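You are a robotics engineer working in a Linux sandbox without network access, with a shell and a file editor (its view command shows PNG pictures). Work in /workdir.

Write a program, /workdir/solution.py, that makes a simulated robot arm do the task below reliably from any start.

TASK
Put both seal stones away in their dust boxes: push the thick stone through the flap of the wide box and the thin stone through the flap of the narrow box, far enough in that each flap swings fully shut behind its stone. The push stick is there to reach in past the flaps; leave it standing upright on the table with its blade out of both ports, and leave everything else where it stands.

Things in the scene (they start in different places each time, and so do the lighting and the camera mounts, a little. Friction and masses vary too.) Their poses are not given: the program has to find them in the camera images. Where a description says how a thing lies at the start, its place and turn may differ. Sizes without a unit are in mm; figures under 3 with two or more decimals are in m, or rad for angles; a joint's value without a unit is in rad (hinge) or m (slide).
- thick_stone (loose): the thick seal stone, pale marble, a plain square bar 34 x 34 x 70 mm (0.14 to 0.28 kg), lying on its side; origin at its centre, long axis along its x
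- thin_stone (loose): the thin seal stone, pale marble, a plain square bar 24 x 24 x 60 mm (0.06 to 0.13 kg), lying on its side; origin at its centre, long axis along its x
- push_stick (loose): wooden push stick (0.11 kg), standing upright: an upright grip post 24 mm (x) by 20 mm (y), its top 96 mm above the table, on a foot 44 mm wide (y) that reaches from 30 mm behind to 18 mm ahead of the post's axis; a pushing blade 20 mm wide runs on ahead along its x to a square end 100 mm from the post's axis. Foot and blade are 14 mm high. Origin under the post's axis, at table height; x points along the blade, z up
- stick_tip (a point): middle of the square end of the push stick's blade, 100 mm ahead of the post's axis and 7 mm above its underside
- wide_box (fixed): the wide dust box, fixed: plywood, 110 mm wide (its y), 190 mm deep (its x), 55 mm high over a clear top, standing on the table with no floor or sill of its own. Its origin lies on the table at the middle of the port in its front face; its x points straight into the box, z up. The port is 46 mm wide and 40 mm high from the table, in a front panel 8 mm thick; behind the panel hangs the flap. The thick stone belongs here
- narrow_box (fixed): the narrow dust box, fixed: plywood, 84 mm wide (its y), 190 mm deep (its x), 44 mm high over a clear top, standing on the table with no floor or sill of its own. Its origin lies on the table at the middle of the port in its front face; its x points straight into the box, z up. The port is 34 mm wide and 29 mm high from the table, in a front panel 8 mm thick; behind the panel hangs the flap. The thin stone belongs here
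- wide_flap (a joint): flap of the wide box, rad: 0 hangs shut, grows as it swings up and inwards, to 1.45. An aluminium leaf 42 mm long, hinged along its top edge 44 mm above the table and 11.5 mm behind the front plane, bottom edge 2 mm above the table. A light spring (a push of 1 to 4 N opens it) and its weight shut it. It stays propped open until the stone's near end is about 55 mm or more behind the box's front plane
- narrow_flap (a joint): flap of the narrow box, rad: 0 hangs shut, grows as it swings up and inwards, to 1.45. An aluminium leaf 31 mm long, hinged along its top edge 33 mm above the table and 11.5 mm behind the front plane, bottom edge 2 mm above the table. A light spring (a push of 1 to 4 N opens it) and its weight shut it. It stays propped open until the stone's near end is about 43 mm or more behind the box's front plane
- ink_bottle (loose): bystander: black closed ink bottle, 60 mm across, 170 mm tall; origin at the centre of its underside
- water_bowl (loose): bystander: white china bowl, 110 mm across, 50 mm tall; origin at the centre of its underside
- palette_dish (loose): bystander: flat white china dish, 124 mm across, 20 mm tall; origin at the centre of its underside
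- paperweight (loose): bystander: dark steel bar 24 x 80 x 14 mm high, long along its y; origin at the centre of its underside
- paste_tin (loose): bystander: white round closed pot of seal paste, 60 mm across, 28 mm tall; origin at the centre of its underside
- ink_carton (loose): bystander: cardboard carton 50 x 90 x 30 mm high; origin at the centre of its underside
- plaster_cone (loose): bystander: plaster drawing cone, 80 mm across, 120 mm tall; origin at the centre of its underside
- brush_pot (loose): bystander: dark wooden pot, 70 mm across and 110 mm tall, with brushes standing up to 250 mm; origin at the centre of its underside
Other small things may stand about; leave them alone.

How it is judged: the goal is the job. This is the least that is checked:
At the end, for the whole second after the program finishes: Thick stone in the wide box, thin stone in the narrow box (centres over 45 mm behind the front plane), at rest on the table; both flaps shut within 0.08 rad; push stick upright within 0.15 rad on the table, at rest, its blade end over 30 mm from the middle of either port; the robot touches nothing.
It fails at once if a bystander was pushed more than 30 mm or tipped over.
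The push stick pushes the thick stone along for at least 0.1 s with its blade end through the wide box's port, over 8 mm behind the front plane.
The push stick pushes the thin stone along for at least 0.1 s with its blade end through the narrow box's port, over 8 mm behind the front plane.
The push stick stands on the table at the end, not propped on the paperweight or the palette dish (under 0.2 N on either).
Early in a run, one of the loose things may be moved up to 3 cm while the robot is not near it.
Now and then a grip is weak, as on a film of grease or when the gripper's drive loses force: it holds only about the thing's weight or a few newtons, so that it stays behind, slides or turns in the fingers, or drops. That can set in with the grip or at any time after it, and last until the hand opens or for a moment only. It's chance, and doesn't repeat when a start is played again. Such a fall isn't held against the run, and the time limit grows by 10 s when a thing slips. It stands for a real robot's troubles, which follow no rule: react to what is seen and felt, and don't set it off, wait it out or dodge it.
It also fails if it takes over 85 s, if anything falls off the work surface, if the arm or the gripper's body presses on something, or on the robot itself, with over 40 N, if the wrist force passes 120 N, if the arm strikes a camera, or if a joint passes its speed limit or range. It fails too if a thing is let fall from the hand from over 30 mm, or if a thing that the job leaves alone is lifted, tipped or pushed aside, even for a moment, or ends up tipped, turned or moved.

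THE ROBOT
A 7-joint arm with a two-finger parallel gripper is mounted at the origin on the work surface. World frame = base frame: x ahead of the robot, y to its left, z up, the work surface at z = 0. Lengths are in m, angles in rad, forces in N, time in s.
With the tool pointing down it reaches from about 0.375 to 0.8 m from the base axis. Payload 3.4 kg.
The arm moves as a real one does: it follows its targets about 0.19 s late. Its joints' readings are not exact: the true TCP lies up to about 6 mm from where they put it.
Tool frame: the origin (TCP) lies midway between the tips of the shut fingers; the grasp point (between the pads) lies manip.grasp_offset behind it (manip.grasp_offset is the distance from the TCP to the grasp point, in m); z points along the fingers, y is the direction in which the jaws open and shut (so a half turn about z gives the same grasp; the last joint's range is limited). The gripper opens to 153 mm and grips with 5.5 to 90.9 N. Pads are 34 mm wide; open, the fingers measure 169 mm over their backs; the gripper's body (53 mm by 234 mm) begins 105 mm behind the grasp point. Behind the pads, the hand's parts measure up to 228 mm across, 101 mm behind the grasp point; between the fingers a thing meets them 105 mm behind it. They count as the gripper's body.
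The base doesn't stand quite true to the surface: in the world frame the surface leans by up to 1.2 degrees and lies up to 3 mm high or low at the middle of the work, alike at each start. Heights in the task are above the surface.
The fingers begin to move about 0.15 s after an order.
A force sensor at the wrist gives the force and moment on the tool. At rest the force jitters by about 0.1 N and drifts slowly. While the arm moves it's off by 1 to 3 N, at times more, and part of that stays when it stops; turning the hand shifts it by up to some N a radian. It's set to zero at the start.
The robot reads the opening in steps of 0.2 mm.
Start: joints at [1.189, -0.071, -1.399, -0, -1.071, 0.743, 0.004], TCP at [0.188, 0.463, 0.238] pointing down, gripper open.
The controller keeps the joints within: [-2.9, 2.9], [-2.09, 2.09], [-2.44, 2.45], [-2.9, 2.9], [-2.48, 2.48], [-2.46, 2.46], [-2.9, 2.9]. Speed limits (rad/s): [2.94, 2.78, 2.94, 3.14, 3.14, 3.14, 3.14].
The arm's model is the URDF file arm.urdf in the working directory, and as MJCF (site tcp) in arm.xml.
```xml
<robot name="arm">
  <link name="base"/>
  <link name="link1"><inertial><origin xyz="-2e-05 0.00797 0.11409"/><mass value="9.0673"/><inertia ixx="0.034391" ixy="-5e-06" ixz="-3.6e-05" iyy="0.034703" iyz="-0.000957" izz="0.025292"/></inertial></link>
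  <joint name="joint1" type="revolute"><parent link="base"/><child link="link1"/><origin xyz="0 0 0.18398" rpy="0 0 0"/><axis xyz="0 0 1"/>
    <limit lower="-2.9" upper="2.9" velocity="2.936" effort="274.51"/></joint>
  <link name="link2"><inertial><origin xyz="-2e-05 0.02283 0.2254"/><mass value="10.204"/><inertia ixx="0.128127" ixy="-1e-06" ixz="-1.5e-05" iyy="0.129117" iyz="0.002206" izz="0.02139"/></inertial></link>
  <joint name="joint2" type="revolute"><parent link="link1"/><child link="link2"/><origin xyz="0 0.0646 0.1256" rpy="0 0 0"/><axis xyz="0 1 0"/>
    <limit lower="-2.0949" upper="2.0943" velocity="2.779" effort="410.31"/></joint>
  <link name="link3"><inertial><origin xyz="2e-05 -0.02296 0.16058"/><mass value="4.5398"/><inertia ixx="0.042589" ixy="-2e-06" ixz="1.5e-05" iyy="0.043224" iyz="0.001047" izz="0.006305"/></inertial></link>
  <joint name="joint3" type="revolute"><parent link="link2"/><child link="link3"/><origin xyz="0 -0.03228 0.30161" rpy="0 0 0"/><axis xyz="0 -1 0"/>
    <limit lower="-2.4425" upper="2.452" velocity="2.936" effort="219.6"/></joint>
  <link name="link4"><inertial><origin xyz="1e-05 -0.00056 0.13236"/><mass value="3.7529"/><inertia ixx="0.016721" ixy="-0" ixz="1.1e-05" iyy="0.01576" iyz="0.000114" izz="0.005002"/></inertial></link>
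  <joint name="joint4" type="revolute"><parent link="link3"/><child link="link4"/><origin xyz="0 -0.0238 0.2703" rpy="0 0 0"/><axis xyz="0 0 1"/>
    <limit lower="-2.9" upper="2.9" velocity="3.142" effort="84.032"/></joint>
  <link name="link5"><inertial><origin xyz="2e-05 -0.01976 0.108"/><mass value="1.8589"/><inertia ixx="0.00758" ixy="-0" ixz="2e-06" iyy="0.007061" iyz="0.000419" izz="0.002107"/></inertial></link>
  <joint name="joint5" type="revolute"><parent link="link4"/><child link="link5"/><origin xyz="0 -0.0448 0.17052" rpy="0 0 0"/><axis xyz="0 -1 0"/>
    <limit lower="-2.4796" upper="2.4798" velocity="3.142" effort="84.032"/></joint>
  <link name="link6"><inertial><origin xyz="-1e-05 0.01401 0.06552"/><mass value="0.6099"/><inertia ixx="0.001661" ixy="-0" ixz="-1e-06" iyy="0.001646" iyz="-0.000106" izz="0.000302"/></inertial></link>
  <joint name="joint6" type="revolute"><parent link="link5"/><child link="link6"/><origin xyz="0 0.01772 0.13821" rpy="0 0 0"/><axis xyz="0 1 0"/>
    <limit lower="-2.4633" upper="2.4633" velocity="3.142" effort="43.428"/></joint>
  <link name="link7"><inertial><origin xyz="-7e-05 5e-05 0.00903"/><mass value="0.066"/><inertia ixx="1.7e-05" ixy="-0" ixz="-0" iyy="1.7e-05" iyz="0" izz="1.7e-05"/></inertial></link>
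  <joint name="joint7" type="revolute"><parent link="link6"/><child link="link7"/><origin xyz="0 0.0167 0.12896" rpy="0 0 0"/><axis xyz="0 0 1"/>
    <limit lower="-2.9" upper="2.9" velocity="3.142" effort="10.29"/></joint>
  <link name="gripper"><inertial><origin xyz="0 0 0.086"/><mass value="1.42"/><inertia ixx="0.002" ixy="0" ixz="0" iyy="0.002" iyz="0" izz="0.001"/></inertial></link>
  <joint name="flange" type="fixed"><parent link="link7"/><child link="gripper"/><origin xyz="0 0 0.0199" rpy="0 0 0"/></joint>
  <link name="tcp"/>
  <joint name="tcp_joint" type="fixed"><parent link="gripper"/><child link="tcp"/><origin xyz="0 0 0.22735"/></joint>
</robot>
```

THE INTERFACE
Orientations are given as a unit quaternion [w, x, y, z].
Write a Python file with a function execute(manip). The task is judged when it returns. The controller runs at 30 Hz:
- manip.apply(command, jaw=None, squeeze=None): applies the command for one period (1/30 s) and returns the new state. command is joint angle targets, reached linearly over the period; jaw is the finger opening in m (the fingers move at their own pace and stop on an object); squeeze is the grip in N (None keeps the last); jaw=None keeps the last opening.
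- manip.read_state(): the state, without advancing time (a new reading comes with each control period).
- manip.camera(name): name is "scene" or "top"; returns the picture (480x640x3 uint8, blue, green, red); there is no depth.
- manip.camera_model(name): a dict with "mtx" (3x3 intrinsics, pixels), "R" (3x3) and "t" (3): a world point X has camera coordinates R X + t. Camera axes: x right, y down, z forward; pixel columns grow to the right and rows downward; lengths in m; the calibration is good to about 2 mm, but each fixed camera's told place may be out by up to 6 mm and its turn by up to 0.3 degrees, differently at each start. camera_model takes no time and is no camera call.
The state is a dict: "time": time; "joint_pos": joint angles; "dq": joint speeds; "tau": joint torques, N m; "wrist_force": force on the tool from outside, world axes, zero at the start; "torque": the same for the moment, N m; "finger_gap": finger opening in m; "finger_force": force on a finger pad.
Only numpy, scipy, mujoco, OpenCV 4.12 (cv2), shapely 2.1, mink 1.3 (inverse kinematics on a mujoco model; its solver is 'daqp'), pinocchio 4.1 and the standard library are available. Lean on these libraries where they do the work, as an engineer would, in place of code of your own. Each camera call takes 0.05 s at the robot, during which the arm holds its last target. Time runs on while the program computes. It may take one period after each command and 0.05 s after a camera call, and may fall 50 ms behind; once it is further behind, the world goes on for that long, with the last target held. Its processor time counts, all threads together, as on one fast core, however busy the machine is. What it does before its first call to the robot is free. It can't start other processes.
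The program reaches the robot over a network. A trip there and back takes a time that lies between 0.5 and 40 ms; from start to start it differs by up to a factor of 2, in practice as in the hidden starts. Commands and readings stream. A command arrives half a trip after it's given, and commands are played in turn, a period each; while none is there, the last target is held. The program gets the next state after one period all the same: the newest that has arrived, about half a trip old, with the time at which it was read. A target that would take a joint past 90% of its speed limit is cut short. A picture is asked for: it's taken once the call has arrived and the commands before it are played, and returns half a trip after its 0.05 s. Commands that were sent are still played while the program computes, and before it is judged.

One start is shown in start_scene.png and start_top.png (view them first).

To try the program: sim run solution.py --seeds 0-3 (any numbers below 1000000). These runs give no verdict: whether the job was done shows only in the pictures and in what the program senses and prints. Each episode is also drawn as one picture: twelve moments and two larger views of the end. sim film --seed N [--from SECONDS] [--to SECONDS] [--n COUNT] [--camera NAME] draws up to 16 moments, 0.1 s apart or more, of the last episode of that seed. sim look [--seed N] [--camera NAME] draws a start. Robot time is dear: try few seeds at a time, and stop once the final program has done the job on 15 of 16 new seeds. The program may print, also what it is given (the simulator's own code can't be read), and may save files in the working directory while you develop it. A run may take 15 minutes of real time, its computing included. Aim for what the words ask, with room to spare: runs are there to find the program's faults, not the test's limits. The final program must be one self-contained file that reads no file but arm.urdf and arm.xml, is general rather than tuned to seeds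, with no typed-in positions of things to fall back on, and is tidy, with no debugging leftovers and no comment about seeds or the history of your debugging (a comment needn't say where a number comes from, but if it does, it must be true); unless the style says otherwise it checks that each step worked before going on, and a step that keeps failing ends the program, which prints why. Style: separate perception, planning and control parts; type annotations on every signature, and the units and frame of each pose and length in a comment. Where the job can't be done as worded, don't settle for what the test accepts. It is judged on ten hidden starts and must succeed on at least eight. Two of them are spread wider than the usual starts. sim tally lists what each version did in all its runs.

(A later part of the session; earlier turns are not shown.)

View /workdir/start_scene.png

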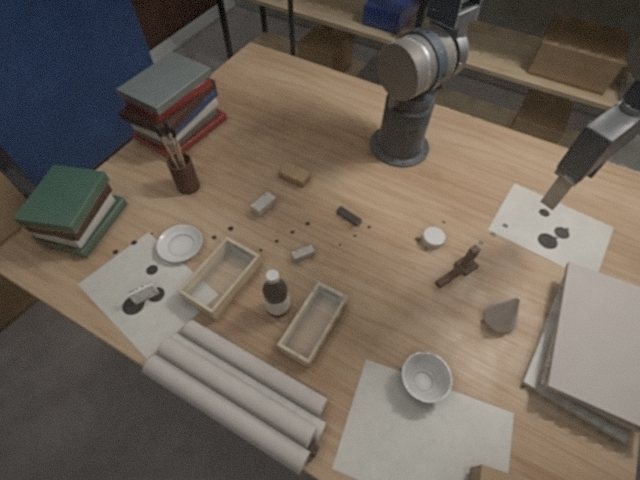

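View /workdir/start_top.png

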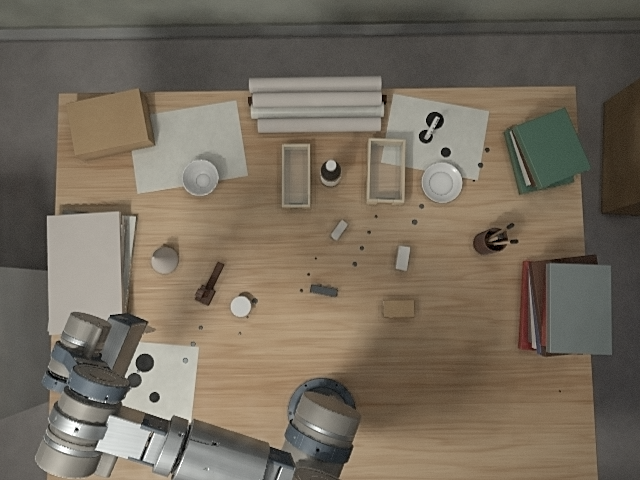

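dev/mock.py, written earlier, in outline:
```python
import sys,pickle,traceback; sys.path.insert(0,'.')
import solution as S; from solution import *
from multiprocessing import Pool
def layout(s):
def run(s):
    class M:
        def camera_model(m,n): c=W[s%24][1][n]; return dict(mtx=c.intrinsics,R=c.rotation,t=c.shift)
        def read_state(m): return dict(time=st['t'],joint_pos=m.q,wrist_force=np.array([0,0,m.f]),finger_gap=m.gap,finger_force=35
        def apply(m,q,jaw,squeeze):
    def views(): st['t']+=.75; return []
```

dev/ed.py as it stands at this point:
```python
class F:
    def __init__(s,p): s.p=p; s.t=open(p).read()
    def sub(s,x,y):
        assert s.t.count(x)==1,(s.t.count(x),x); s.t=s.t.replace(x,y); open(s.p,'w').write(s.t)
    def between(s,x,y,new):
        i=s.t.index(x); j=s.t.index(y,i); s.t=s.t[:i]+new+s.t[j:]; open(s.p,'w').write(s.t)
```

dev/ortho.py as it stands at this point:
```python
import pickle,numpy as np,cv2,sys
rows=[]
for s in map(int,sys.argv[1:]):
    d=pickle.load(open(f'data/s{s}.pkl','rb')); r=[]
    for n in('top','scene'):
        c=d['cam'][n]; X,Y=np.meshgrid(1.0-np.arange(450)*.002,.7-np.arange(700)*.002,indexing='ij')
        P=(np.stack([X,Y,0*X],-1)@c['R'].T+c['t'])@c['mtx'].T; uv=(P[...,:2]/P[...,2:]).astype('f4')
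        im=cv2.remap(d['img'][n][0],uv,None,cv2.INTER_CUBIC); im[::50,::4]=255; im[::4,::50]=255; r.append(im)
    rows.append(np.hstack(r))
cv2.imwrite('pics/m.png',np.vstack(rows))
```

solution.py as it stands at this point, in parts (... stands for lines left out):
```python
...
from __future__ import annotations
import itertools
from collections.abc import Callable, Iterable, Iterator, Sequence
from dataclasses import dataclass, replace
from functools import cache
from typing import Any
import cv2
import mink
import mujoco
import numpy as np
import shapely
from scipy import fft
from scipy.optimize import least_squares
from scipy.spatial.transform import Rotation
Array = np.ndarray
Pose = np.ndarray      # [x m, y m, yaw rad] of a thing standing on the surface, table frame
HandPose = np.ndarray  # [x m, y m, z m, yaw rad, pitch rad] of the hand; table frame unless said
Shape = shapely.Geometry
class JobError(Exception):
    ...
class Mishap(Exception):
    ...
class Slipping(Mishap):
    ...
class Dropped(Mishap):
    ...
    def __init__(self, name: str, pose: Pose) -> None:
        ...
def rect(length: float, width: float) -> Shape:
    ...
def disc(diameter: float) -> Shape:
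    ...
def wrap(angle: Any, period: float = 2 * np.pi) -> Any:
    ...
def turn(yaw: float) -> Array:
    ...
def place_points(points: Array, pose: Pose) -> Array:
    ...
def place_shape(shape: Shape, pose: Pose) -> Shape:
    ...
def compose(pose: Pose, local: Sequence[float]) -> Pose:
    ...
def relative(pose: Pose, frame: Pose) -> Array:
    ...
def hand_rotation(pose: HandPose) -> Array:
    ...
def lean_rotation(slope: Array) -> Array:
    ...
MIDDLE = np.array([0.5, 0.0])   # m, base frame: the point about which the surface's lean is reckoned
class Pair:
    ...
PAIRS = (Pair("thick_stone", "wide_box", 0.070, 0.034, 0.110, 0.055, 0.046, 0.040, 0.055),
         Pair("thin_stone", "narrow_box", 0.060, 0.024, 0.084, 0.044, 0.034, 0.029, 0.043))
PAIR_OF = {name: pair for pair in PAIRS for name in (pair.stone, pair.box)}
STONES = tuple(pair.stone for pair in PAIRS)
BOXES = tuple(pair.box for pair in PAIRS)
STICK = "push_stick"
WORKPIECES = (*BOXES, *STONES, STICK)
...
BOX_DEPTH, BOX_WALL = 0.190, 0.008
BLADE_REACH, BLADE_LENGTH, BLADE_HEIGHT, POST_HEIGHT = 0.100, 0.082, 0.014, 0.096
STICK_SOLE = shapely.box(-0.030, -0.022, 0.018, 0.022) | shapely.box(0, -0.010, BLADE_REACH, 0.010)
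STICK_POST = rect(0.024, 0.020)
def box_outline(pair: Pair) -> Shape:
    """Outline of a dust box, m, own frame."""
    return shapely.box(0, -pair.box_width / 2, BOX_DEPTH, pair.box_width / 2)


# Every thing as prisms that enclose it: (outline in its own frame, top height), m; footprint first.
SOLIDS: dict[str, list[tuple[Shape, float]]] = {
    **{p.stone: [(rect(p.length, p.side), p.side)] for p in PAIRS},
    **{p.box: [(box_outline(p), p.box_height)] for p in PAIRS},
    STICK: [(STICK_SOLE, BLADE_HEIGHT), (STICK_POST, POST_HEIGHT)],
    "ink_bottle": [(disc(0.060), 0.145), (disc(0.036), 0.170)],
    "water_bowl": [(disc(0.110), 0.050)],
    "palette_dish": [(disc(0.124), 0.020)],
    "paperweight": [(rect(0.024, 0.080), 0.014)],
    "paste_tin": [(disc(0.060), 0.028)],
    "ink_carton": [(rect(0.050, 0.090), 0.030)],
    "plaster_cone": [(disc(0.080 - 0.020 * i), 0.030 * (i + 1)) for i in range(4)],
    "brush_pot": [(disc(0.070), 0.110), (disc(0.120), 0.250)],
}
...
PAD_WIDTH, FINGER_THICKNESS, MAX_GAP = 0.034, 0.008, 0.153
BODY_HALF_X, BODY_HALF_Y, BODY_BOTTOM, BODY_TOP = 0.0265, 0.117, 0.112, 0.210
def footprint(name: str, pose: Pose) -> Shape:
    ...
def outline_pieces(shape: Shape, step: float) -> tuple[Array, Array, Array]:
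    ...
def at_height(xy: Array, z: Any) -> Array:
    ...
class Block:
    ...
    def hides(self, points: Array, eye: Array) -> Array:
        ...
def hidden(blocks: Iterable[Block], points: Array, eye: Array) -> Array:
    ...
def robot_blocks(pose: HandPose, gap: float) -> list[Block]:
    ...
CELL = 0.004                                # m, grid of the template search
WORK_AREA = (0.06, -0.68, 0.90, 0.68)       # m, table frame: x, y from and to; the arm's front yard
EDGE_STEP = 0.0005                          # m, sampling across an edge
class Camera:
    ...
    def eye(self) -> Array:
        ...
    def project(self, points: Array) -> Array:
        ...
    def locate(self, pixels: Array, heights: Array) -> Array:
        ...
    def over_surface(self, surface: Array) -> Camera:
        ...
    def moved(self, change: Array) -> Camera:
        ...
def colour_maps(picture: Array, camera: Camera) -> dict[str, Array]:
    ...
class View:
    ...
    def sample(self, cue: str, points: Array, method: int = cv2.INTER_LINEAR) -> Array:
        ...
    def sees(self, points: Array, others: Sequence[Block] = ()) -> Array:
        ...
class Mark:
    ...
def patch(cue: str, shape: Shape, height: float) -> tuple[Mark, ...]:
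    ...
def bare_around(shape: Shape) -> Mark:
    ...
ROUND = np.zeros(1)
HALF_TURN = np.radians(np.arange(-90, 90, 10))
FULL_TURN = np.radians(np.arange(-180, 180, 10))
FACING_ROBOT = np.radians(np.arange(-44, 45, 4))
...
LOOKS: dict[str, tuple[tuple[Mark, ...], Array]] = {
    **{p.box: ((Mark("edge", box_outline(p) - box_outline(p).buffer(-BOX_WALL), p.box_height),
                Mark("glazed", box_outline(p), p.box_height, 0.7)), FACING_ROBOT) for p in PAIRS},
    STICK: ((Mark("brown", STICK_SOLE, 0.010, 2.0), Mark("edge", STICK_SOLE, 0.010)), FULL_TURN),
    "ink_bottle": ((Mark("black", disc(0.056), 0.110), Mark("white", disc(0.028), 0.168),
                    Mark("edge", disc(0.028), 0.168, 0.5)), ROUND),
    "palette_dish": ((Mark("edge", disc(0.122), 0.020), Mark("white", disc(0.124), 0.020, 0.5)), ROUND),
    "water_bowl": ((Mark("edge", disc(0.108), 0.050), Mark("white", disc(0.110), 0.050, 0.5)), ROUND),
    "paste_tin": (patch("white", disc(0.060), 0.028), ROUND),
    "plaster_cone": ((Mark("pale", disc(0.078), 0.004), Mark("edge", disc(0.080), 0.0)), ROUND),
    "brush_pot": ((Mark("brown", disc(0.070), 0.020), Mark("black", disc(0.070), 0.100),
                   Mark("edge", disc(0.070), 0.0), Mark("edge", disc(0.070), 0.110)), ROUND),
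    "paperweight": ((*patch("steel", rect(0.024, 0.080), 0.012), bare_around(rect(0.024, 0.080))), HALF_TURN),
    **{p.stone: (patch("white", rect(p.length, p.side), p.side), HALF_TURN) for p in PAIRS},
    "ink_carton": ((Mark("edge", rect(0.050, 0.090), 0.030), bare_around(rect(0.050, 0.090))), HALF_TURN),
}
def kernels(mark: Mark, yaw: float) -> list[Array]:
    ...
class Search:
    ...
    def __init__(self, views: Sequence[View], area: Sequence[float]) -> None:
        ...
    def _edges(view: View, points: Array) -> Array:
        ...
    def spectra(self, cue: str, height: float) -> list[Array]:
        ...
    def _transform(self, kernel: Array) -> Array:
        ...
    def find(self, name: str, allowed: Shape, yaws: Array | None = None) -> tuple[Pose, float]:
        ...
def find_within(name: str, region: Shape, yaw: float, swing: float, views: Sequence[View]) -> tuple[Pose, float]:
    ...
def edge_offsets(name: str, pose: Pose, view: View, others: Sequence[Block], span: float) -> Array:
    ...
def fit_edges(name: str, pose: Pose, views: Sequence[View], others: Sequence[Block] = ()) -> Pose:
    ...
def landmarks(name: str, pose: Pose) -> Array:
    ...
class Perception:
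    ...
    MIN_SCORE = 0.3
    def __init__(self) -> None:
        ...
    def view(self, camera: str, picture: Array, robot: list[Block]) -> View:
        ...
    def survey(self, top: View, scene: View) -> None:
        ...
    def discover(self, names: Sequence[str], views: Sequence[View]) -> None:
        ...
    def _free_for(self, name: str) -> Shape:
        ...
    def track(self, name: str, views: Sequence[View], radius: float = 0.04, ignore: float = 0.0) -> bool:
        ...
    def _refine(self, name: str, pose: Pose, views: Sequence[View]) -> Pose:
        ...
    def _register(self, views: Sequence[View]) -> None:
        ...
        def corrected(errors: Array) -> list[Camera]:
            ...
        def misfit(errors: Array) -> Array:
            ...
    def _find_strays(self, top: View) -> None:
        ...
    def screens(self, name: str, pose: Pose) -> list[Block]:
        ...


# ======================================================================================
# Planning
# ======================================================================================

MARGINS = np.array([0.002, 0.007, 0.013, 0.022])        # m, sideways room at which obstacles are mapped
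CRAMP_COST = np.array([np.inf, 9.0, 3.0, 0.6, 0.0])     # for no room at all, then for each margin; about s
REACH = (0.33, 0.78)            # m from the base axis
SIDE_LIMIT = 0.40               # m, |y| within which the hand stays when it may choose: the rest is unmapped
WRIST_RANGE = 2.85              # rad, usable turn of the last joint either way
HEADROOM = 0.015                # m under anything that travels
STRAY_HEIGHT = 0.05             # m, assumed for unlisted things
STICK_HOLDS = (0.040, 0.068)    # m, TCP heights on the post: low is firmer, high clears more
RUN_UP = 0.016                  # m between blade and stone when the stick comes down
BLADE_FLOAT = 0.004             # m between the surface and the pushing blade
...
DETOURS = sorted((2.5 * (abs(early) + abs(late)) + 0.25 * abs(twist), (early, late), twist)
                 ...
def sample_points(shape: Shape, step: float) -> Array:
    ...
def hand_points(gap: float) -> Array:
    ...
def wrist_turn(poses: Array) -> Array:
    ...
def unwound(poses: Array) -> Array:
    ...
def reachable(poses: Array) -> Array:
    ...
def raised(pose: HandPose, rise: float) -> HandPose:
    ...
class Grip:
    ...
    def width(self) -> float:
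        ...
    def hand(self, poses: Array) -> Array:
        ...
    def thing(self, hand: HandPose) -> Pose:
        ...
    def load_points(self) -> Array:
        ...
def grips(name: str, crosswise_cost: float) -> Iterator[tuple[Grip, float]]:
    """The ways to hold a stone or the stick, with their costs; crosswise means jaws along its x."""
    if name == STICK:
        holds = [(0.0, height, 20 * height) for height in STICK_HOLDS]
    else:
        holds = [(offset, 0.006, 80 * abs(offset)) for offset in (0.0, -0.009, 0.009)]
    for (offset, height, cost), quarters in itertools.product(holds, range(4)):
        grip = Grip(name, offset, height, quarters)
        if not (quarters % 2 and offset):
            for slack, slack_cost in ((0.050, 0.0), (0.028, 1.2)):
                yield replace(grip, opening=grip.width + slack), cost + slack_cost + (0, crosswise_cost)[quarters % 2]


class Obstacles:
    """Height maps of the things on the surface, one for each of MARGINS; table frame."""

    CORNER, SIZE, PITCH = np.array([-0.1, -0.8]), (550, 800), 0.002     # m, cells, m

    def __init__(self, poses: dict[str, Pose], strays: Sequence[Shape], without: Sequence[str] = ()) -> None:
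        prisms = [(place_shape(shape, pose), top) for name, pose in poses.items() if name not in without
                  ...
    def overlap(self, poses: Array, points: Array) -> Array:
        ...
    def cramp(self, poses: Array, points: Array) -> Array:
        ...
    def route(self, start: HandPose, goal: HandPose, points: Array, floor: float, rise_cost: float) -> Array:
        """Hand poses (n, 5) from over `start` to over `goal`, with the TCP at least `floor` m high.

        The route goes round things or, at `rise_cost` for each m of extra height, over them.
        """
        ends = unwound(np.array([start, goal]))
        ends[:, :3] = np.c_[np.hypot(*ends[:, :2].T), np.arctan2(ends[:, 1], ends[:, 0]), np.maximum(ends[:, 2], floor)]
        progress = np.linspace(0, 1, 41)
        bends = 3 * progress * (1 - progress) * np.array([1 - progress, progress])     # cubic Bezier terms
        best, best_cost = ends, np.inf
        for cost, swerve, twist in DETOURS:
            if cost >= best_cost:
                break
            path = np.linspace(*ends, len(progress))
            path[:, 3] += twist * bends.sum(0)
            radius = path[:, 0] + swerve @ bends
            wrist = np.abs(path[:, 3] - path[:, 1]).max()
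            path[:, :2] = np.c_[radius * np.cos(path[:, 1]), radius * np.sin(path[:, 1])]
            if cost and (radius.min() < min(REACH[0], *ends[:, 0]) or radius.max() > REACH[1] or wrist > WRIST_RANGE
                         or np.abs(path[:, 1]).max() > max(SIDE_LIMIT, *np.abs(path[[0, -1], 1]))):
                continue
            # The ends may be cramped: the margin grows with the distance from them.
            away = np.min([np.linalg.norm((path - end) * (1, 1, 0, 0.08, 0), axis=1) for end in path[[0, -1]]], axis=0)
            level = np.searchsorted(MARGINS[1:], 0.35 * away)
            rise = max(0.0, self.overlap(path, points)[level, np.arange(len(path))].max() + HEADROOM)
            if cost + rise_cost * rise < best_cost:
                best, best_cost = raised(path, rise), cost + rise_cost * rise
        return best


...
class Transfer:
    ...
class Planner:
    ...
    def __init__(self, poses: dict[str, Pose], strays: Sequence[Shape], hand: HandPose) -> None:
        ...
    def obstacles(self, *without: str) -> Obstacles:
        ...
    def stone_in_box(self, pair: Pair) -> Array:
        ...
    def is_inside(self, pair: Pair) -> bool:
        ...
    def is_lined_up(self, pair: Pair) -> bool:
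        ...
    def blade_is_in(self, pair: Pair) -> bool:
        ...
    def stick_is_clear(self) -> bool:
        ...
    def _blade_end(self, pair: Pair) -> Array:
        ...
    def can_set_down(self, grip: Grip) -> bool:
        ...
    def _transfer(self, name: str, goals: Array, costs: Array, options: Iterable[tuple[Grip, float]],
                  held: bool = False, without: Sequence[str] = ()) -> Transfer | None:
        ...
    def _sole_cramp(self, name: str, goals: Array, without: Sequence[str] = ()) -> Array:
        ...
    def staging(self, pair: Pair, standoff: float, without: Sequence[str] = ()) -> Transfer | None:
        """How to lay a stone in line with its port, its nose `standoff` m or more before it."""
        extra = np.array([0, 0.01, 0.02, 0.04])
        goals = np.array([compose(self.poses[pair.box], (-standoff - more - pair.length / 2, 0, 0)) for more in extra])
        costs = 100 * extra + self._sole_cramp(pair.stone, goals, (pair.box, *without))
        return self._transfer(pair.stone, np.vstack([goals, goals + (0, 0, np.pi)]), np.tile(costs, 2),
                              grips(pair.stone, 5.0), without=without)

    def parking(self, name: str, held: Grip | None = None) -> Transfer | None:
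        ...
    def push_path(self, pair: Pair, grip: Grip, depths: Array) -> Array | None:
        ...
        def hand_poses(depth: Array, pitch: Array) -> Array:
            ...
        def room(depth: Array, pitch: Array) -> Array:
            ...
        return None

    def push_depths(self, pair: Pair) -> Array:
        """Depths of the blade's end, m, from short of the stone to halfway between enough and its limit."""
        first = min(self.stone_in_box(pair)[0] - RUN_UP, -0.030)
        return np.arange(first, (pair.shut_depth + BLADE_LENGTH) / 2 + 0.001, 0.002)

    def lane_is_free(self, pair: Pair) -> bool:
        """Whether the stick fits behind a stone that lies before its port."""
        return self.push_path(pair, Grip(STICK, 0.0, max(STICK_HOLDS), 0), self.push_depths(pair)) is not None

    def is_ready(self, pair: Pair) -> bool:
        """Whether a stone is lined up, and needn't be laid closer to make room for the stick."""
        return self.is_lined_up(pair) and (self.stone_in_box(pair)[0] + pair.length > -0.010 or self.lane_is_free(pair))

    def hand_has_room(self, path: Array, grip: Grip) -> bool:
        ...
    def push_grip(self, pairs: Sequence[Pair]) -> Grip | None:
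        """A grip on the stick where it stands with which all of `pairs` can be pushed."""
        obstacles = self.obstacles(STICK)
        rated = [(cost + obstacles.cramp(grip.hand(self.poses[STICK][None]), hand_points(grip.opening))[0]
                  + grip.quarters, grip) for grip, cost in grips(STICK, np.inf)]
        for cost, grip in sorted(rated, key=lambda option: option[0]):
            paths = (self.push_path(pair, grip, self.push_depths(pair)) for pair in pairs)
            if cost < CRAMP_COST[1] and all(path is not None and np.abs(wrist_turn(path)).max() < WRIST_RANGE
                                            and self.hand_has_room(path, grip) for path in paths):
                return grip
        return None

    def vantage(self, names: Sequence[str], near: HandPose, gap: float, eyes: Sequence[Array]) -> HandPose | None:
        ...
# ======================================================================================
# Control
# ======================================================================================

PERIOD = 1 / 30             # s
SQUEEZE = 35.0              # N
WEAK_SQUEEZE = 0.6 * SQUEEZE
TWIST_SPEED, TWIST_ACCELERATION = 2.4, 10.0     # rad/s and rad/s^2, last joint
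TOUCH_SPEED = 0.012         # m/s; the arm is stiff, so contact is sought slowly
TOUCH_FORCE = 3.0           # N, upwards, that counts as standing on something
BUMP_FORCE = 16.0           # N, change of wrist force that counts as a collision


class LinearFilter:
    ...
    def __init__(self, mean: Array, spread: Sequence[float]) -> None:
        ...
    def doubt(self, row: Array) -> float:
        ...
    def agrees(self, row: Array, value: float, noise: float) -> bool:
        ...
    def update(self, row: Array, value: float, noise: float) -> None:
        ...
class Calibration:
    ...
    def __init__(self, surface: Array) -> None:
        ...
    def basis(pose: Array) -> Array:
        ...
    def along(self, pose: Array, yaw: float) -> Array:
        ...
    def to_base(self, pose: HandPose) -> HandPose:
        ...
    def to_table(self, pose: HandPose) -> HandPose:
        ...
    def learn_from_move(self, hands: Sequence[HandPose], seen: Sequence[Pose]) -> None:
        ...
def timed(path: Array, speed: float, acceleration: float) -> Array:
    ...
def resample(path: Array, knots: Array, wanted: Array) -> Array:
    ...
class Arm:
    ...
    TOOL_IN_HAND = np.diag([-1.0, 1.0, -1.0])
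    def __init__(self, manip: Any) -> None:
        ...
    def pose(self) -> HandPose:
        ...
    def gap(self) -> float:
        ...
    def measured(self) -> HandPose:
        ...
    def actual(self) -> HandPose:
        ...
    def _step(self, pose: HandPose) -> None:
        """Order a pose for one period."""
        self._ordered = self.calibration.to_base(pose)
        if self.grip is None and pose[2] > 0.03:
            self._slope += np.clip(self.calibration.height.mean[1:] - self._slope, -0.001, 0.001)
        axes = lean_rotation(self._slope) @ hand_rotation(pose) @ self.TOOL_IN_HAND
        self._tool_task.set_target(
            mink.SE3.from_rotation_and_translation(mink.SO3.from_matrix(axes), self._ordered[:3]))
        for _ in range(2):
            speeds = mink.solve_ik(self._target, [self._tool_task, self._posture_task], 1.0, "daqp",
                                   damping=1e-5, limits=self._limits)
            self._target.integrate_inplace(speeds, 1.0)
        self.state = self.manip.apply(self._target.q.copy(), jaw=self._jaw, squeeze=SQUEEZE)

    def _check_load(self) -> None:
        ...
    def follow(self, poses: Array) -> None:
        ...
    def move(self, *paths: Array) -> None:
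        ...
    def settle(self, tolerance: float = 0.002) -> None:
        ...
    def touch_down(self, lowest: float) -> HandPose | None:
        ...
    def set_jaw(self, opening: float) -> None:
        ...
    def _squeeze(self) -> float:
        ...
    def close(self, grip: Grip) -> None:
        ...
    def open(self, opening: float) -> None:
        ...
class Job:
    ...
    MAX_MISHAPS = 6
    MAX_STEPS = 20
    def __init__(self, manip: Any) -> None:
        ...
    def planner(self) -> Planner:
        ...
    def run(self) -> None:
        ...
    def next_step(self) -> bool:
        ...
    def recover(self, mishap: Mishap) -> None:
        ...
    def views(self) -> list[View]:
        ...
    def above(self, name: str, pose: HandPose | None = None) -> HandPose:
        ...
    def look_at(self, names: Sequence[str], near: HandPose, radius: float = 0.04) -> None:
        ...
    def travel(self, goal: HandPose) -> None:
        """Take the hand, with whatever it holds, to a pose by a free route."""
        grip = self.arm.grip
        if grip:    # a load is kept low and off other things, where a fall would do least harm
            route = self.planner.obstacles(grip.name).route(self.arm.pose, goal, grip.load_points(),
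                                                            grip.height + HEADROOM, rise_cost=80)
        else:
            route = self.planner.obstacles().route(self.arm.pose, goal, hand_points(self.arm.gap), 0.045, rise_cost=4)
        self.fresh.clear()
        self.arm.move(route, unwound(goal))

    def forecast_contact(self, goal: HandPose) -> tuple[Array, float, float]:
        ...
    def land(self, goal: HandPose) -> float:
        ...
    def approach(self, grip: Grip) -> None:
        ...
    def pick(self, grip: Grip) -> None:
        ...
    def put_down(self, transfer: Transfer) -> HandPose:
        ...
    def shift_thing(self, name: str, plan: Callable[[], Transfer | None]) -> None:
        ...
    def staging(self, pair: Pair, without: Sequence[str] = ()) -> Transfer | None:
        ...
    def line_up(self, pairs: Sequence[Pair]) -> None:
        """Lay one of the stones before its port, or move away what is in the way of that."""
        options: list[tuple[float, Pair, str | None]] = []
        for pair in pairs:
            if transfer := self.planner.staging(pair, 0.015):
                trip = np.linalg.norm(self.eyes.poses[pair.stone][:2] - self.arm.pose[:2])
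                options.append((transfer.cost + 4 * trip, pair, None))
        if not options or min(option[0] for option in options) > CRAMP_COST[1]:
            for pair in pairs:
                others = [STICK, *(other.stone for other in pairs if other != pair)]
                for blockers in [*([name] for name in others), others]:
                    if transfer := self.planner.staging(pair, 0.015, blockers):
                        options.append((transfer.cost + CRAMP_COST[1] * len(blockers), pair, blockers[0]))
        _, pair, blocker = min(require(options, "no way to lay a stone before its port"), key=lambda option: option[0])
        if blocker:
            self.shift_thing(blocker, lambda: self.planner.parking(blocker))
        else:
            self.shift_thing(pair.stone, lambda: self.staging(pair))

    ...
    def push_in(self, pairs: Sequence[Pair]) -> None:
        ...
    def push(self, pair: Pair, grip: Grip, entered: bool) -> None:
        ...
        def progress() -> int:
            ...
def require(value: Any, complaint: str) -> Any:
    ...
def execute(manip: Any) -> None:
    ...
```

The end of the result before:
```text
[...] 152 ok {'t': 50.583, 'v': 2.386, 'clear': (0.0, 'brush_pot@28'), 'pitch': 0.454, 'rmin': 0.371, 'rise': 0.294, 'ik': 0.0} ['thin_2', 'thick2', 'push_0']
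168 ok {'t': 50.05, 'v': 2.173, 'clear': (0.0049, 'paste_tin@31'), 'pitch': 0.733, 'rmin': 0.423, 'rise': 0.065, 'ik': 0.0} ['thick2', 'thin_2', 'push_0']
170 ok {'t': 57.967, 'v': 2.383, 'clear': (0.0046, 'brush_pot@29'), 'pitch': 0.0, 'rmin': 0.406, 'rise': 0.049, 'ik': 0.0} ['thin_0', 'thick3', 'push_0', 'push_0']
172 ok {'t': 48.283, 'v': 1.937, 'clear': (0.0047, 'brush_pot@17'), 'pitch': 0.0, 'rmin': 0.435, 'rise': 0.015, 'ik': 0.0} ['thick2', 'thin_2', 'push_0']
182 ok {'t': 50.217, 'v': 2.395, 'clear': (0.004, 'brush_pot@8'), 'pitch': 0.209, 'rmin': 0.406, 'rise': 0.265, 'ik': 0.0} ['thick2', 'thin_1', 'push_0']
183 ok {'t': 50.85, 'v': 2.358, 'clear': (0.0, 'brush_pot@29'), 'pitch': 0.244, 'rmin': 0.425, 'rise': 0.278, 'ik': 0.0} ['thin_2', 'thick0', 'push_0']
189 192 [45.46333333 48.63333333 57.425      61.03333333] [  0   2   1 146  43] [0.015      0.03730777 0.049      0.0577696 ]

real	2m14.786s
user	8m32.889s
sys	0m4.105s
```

```bash
cd /workdir; python - <<'E'
import sys; sys.path.insert(0,'dev')
from mock import *
ims=[]
for s in (34,38,74,146,170,172,182,168):
    im=np.full((350,650,3),255,'u1'); cv2.putText(im,str(s),(5,20),0,.7,0)
    for n,p in layout(s).items():
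        for sh,top in SOLIDS[n]:
            xy=np.array(place_shape(sh,p).exterior.coords); cv2.polylines(im,[np.int32(np.c_[.65-xy[:,1],.88-xy[:,0]]*500)],True,(0,0,255) if n in('thick_stone','wide_box') else (255,0,0) if n in WORKPIECES else (0,0,0))
    ims.append(im)
cv2.imwrite('pics/m.png',np.vstack([np.hstack(ims[i:i+2]) for i in range(0,8,2)]))
E
```

View /workdir/pics/m.png

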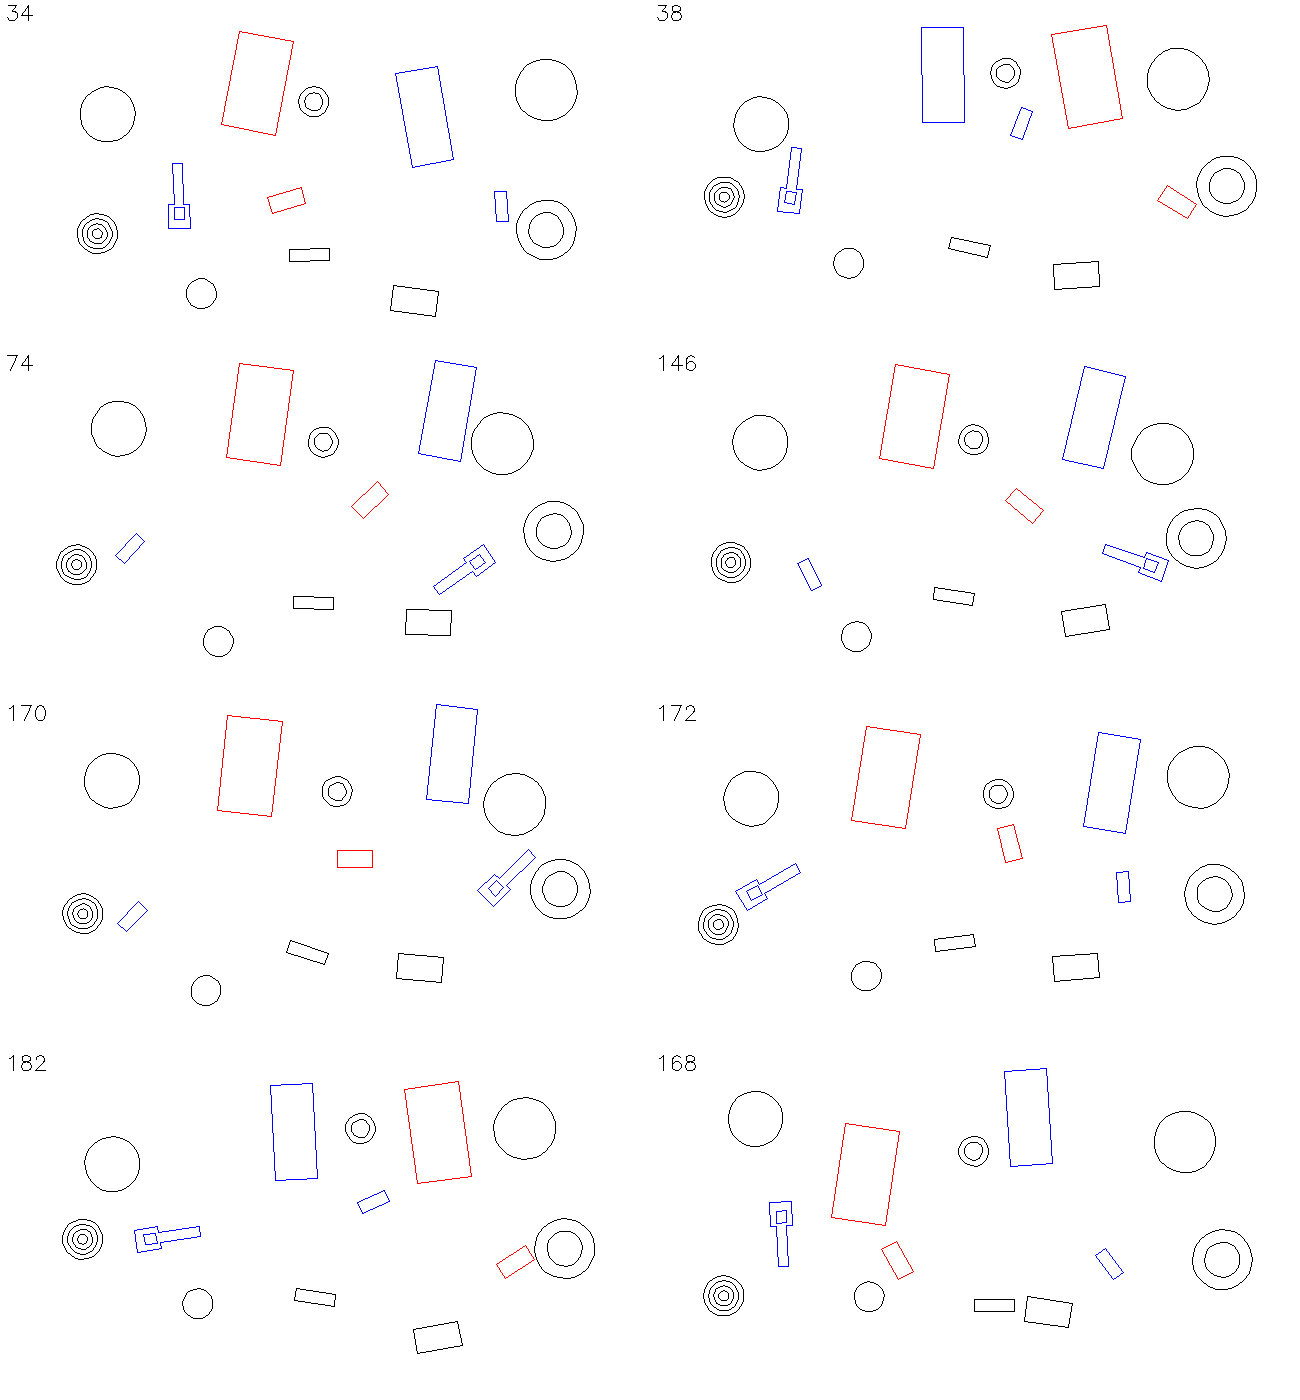

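```bash
cd /workdir; python - <<'E'
import sys; sys.path.insert(0,'dev')
from ed import F
a,b,c,d,e=[F('src/'+n+'.py') for n in('a_common','b_perception','c_planning','d_control','e_job')]
a.sub("(disc(0.120), 0.250)","(disc(0.104), 0.250)")
c.sub("np.array([np.inf, 9.0, 3.0, 0.6, 0.0])     #","np.array([np.inf, 20.0, 6.0, 1.0, 0.0])    #")
c.sub("\nREACH = ","\nMOVE_COST = 9.0                 # of moving a thing out of the way first; about s\nREACH = ")
c.sub("cost < CRAMP_COST[1]","cost < MOVE_COST"); e.t=e.t.replace("CRAMP_COST[1]","MOVE_COST")
c.sub("grips(pair.stone, 5.0)","grips(pair.stone, 2.0)"); c.sub("(0.0, -0.009, 0.009)","(0.0, -0.008, 0.008, -0.015, 0.015)")
c.between('    """Height maps of the things',"    def cramp",'''    """Height maps of the things on the surface, for each of MARGINS; table frame.

    There are two sets: one for low points, and one for high points that includes what overhangs.
    """

    CORNER, SIZE, PITCH = np.array([-0.1, -0.8]), (550, 800), 0.002     # m, cells, m
    OVERHANG_FROM = 0.09                                                # m

    def __init__(self, poses: dict[str, Pose], strays: Sequence[Shape], without: Sequence[str] = ()) -> None:
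        prisms = [(top, place_shape(shape & SOLIDS[name][0][0], pose), place_shape(shape, pose))
                  for name, pose in poses.items() if name not in without for shape, top in SOLIDS[name]]
        prisms += [(STRAY_HEIGHT, shape, shape) for shape in strays]
        self.maps = np.full((len(MARGINS), 2, *self.SIZE), -1.0, np.float32)
        for top, *shapes in sorted(prisms, key=lambda prism: prism[0]):
            for (level, margin), (layer, shape) in itertools.product(enumerate(MARGINS), enumerate(shapes)):
                cells = (shapely.get_coordinates(shape.buffer(margin, quad_segs=3)) - self.CORNER) / self.PITCH
                cv2.fillPoly(self.maps[level, layer], [np.int32(cells[:, ::-1] * 16)], top, shift=4)

    def overlap(self, poses: Array, points: Array) -> Array:
        """How far, m, points (hand frame) lie below obstacles at hand poses (n, 5): (margins, n)."""
        world = points @ hand_rotation(poses).transpose(0, 2, 1) + poses[:, None, :3]
        cells = np.clip(np.rint((world[..., :2] - self.CORNER) / self.PITCH).astype(int), 0, np.subtract(self.SIZE, 1))
        layers = (world[..., 2] > self.OVERHANG_FROM).astype(int)
        return (self.maps[:, layers, cells[..., 0], cells[..., 1]] - world[..., 2]).max(-1)

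''')
c.sub("with the TCP at least `floor` m high.","with all `points` at least `floor` m high.")
c.between("        ends = unwound(np.array([start, goal]))","        best, best_cost = ends",'''        ends = unwound(np.array([start, goal]))
        ends[:, :2] = np.c_[np.hypot(*ends[:, :2].T), np.arctan2(ends[:, 1], ends[:, 0])]      # radius, bearing
        progress = np.linspace(0, 1, 41)
        direct = np.linspace(*ends, len(progress))
        direct[:, 4] = start[4] * (1 - progress) ** 2 + goal[4] * progress ** 2
        droop = -(hand_rotation(direct)[:, 2] @ points.T).min(1)                    # of the lowest point, m
        direct[:, 2] = droop + np.linspace(*np.maximum(ends[:, 2] - droop[[0, -1]], floor), len(progress))
        bends = 3 * progress * (1 - progress) * np.array([1 - progress, progress])  # cubic Bezier terms
''')
c.sub("best, best_cost = ends, np.inf","best, best_cost = direct, np.inf")
c.sub("            path = np.linspace(*ends, len(progress))\n","            path = direct.copy()\n")
e.sub('''grip.load_points(),
                                                            grip.height + HEADROOM, rise_cost=80)''','''grip.load_points(),
                                                            HEADROOM, rise_cost=80)''')
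c.sub('''    def lane_is_free(self, pair: Pair) -> bool:
        """Whether the stick fits behind a stone that lies before its port."""
        return self.push_path(pair, Grip(STICK, 0.0, max(STICK_HOLDS), 0), self.push_depths(pair)) is not None
''','''    def lane_is_free(self, pair: Pair, max_pitch: float = np.inf) -> bool:
        """Whether the stick, tipped by at most `max_pitch` rad, fits behind a stone before its port."""
        path = self.push_path(pair, Grip(STICK, 0.0, max(STICK_HOLDS), 0), self.push_depths(pair))
        return path is not None and path[0, 4] <= max_pitch
''')
c.sub("        return self.is_lined_up(pair) and (self.stone_in_box(pair)[0] + pair.length > -0.010 or self.lane_is_free(pair))",
"        close = self.stone_in_box(pair)[0] + pair.length > -0.012\n        return self.is_lined_up(pair) and (close or self.lane_is_free(pair, 0.55))")
d.sub('"""Order a pose for one period."""','"""Order a pose for one period, or for more if a joint would be too fast."""')
d.sub("        for _ in range(2):\n            speeds","        before = self._target.q.copy()\n        for _ in range(2):\n            speeds")
d.sub("        self.state = self.manip.apply(self._target.q.copy(), jaw=self._jaw, squeeze=SQUEEZE)",
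'''        periods = 1 + int(np.abs(self._target.q - before).max() / (JOINT_SPEED * PERIOD))
        for command in np.linspace(before, self._target.q, periods + 1)[1:]:
            self.state = self.manip.apply(command, jaw=self._jaw, squeeze=SQUEEZE)''')
d.sub("TWIST_SPEED, TWIST_ACCELERATION = 2.4","JOINT_SPEED = 2.45          # rad/s\nTWIST_SPEED, TWIST_ACCELERATION = 2.3")
E
sed -i 's/r\[20,2\]-f/r[20,2]+p[:,2].min()-f/g' dev/tracing.py
sh dev/mk; OMP_NUM_THREADS=1 OPENBLAS_NUM_THREADS=1 python dev/mock.py "[34,38,74,106,122,125,131,146,152,168,170,172,182,183,*range(200,290)]"
cat > dev/inject.py <<'E'

# ---- fault injection (development only): really weaken the squeeze at chosen phases
class _Weak:
    def __init__(s,m): s.m=m; s.weak=False
    def __getattr__(s,n): return getattr(s.m,n)
    def apply(s,q,jaw,squeeze):
        if jaw>0: s.weak=False
        return s.m.apply(q,jaw=jaw,squeeze=5.5 if s.weak else squeeze)
_todo=FAULTS; _cur={}
_push1=Job.push
def _push(self,pair,*a):
    _cur.update(job=self,pair=pair,last=-1)
    try: _push1(self,pair,*a)
    finally: _cur.clear()
Job.push=_push
_step1=Arm._step
def _step2(self,p):
    if _cur and _todo and self.grip:
        x,y,_=relative(compose(self.grip.thing(p),(.1,0,0)),_cur['job'].eyes.poses[_cur['pair'].box]); at,sign=_todo[0]
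        if abs(y)<.002 and (x-at)*sign>0>=(_cur['last']-at)*sign: _todo.pop(0); self.manip.weak=True; print('INJECT',at,sign,p[4])
        _cur['last']=x
    _step1(self,p)
Arm._step=_step2
_ex2=execute
def execute(manip): _ex2(_Weak(manip))
E
(cat dev/traced.py; sed 's/FAULTS/[(.035,1),(.055,-1)]/' dev/inject.py) > dev/inj1.py
(cat dev/traced.py; sed 's/FAULTS/[(-.05,1)]/' dev/inject.py) > dev/inj2.py
sim run dev/inj1.py --seeds 7; sim run dev/inj2.py --seeds 11
```

```text
38 ok {'t': 48.483, 'v': 1.887, 'clear': (0.0031, 'brush_pot@18'), 'pitch': 0.0, 'rmin': 0.432, 'rise': 0.015, 'ik': 0.0} ['thin_0', 'thick2', 'push_0']
122 ok {'t': 46.883, 'v': 1.631, 'clear': (0.0045, 'brush_pot@28'), 'pitch': 0.0, 'rmin': 0.434, 'rise': 0.049, 'ik': 0.0} ['thin_2', 'thick2', 'push_0']
131 ok {'t': 52.183, 'v': 2.427, 'clear': (0.0182, 'paste_tin@37'), 'pitch': 0.384, 'rmin': 0.343, 'rise': 0.077, 'ik': 0.003} ['thick2', 'thin_0', 'push_2']
146 no way to move push_stick {'t': 21.817, 'v': 2.269, 'clear': (0.0249, 'ink_bottle@9'), 'pitch': 0.0, 'rmin': 0.459, 'rise': 0.049, 'ik': 0.0} ['thin_2', 'thick0']
152 ok {'t': 49.817, 'v': 2.28, 'clear': (0.0063, 'brush_pot@29'), 'pitch': 0.454, 'rmin': 0.371, 'rise': 0.055, 'ik': 0.0} ['thin_2', 'thick2', 'push_0']
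168 ok {'t': 49.517, 'v': 2.153, 'clear': (0.0049, 'paste_tin@31'), 'pitch': 0.733, 'rmin': 0.423, 'rise': 0.072, 'ik': 0.0} ['thick2', 'thin_2', 'push_0']
183 ok {'t': 49.217, 'v': 2.281, 'clear': (0.0066, 'brush_pot@30'), 'pitch': 0.244, 'rmin': 0.425, 'rise': 0.049, 'ik': 0.0} ['thin_2', 'thick0', 'push_0']
218 no way to move push_stick {'t': 22.217, 'v': 2.283, 'clear': (0.0242, 'ink_bottle@9'), 'pitch': 0.0, 'rmin': 0.482, 'rise': 0.049, 'ik': 0.0} ['thin_2', 'thick2']
231 ok {'t': 49.717, 'v': 2.216, 'clear': (0.0026, 'brush_pot@29'), 'pitch': 0.0, 'rmin': 0.392, 'rise': 0.049, 'ik': 0.0} ['thin_2', 'thick0', 'push_0']
288 ok {'t': 62.517, 'v': 2.282, 'clear': (0.0124, 'paste_tin@28'), 'pitch': 0.384, 'rmin': 0.432, 'rise': 0.05, 'ik': 0.0} ['thin_2', 'push_2', 'thick2', 'push_0']
289 the steps keep missing their aim {'t': 116.617, 'v': 2.262, 'clear': (0.0283, 'brush_pot@100'), 'pitch': 0.0, 'rmin': 0.432, 'rise': 0.015, 'ik': 0.0} ['thin_2', 'push_0', 'push_0', 'push_0', 'push_0', 'push_0', 'push_0', 'push_0', 'push_0', 'push_0', 'push_0', 'push_0', 'push_0', 'push_0', 'push_0', 'push_0', 'push_0', 'push_0', 'push_0', 'push_0']
101 104 [ 45.96666667  48.53333333  57.81833333 116.61666667] [ 0  0  2 77 24  0  0  0  0  0  0  0  0  0  0  0  0  0  0  0  1] [0.015      0.04000202 0.049      0.06105019]
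seed 7: ran (71.21 s, 1.91 s of it while the program computed)
  peaks (forces smoothed over 0.04 s; joint_speed as a share of its limit): {'wrist_N': 23.21, 'joint_speed': 0.58}
  printed:
      0.0-  2.1 look_at thick_stone [-338.8  410.7   -1.2]
      2.1-  5.3 land 0.0 at [372.4 284.4] h [ 0.4  7.1 -2.1]
      2.1-  6.1 pick thick_stone off 0 h 0.006 q 0 open 0.084 gap 34.0 F 35
      6.1- 11.6 land 0.1 at [ 582.6 -151.6] h [ 1.   8.7 -3.3]
     12.0- 13.4 look_at thick_stone [-85.5  -4.7  -1.2]
      0.0- 13.4 shift_thing thick_stone slide [ 0.5  2.6 -5.3  4.3  0.5 -0.9]
     13.4- 15.9 pick thick_stone off -0.008 h 0.006 q 0 open 0.084 gap 34.0 F 35
     15.9- 17.5 land 0.8 at [ 582.  -151.6] h [ 1.   8.8 -3.3]
     17.9- 19.4 look_at thick_stone [-75.9  -0.1   0. ]
     13.4- 19.4 shift_thing thick_stone slide [ 0.5  2.7 -5.2  4.3  0.5 -0.9]
     19.4- 20.6 look_at thin_stone [-149.4 -554.7  -36.4]
     20.6- 23.6 land -0.1 at [ 574.  -380.3] h [ 0.7 10.9 -1.8]
     20.6- 24.5 pick thin_stone off 0 h 0.006 q 0 open 0.074 gap 23.9 F 35
          rise 34
     24.5- 28.9 land 0.4 at [582.2 180.1] h [ 0.9 15.8  0.1]
     29.3- 30.7 look_at thin_stone [-68.4   0.1  -0.4]
     19.4- 30.7 shift_thing thin_stone slide [ 0.4  1.3 -6.4  4.2  0.7 -1.2]
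     30.7- 32.2 look_at push_stick [474.   65.3  53.3]
     32.2- 34.9 pick push_stick off 0 h 0.04 q 0 open 0.070 gap 20.0 F 35
     34.9- 37.3 land 1.0 at [438.5 161.6] h [ 0.9 15.8  0.1]
    INJECT 0.035 1 0.0
    40.3 s: the grip on push_stick fell to 5 N
          score thin_stone 0.47 2
          score push_stick 0.49 2
     40.9- 42.5 look_at thick_stone [-75.9  -0.2   0.1] thin_stone [39.8 -0.4 -0.2] push_stick [559.9 177.    6.8]
     42.5- 45.0 pick push_stick off 0 h 0.04 q 0 open 0.070 gap 20.0 F 35
    45.1 s: the grip on push_stick fell to 9 N
          score thin_stone 0.47 2
          score push_stick 0.48 2
     45.9- 47.5 look_at thick_stone [-75.9  -0.1   0.1] thin_stone [39.7 -0.4 -0.2] push_stick [559.8 177.    6.8]
     47.5- 50.1 pick push_stick off 0 h 0.04 q 0 open 0.070 gap 20.0 F 35
    INJECT 0.055 -1 0.0
    51.7 s: the grip on push_stick fell to 6 N
          score thin_stone 0.53 2
          score push_stick 0.46 2
     52.4- 54.0 look_at thick_stone [-76.   -0.2   0.1] thin_stone [62.1 -0.3 -0.5] push_stick [562.1 177.2   6. ]
     54.0- 56.5 pick push_stick off 0 h 0.04 q 0 open 0.070 gap 20.0 F 35
          score thin_stone 0.55 2
     56.5- 57.5 push thin_stone [62.2 -0.3 -0.5] pitch 0
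     57.5- 60.6 land 0.5 at [ 438.9 -136. ] h [ 1.  16.6  0.4]
          score thick_stone 0.44 2
     57.5- 65.5 push thick_stone [68.5 -0.9 -0.2] pitch 0
     65.5- 67.6 land 0.5 at [ 474.6 -143.1] h [ 1.  16.7  0.4]
          score thick_stone 0.45 2
          score thin_stone 0.55 2
     68.0- 69.6 look_at thick_stone [68.5 -0.8 -0.3] thin_stone [62.1 -0.3 -0.5] push_stick [ 474.6 -144.1   -5.9]
    Done: both stones were seen past their flaps, and the stick standing clear of the ports.
    log 7762
seed 7 drawn, picture: /workdir/pics/film_42_7.png
1 run
seed 11: ran (66.58 s, 2.24 s of it while the program computed)
  peaks (forces smoothed over 0.04 s; joint_speed as a share of its limit): {'wrist_N': 60.4, 'joint_speed': 0.71}
  printed:
      0.0-  3.4 look_at thin_stone [-105.6  174.7  -57.5]
      3.4-  6.5 land 0.0 at [456.7 -58.2] h [ 0.6 -0.3  3.3]
      3.4-  7.4 pick thin_stone off 0 h 0.006 q 0 open 0.074 gap 23.9 F 35
      7.4- 10.1 land 0.2 at [ 460.4 -235.5] h [ 0.5 -0.1  1.2]
     10.5- 11.6 look_at thin_stone [-84.7  -8.   -0.6]
      0.0- 11.6 shift_thing thin_stone slide [ 5.4 -0.5 -4.7  6.8 -0.7 -0.2]
     11.6- 13.8 pick thin_stone off -0.008 h 0.006 q 0 open 0.074 gap 23.9 F 35
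     13.8- 15.5 land 0.8 at [ 462.2 -235.8] h [0.5 0.6 1.2]
     15.9- 17.1 look_at thin_stone [-65.8  -0.1   0.4]
     11.6- 17.1 shift_thing thin_stone slide [ 5.4 -0.2 -4.7  6.7 -0.8 -0.2]
     17.1- 18.5 look_at thick_stone [ -76.9 -503.7  -69.6]
     18.5- 21.2 land -0.1 at [ 352.2 -266.8] h [0.7 7.1 2.9]
     18.5- 22.1 pick thick_stone off 0 h 0.006 q 0 open 0.084 gap 34.0 F 35
     22.1- 26.1 land -0.1 at [439.4 229.4] h [0.7 7.  3.1]
     26.5- 28.2 look_at thick_stone [-80.3   0.6  -0. ]
     17.1- 28.2 shift_thing thick_stone slide [ 3.9 -0.  -8.   6.9 -0.  -0. ]
     28.2- 31.1 look_at push_stick [ 397.2  339.9 -180.9]
     31.1- 33.2 pick push_stick off 0 h 0.04 q 0 open 0.070 gap 20.0 F 35
          rise 11
    INJECT -0.05 1 0.3839724354387525
    37.7 s: the grip on push_stick fell to 5 N
          rise 24
    40.5 s: the hand met 23 N of resistance
          rise 18
    41.7 s: the hand met 65 N of resistance
          rise 18
    41.8 s: push_stick slipped out of the fingers
     41.8- 43.2 look_at thick_stone [-65.4   0.9   0.3] thin_stone [-65.6  -0.2   0.4] push_stick [306.2 260.6  17.1]
     43.2- 45.8 pick push_stick off 0 h 0.04 q 0 open 0.070 gap 20.0 F 35
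          rise 9
          score thick_stone 0.49 1
     45.8- 52.6 push thick_stone [66.   0.4 -0.6] pitch 20
          rise 25
          score thin_stone 0.39 2
     52.6- 60.9 push thin_stone [61.8 -1.  -1.5] pitch 14
     60.9- 62.9 land 2.6 at [ 348.9 -223. ] h [ 1.  12.6  1.1]
          score thick_stone 0.45 2
          score thin_stone 0.38 2
     63.3- 64.9 look_at thick_stone [66.7  1.  -1.3] thin_stone [61.7 -0.8 -1.5] push_stick [ 348.7 -223.5   -9.8]
    Done: both stones were seen past their flaps, and the stick standing clear of the ports.
    log 4707
seed 11 drawn, picture: /workdir/pics/film_43_11.png
1 run
```

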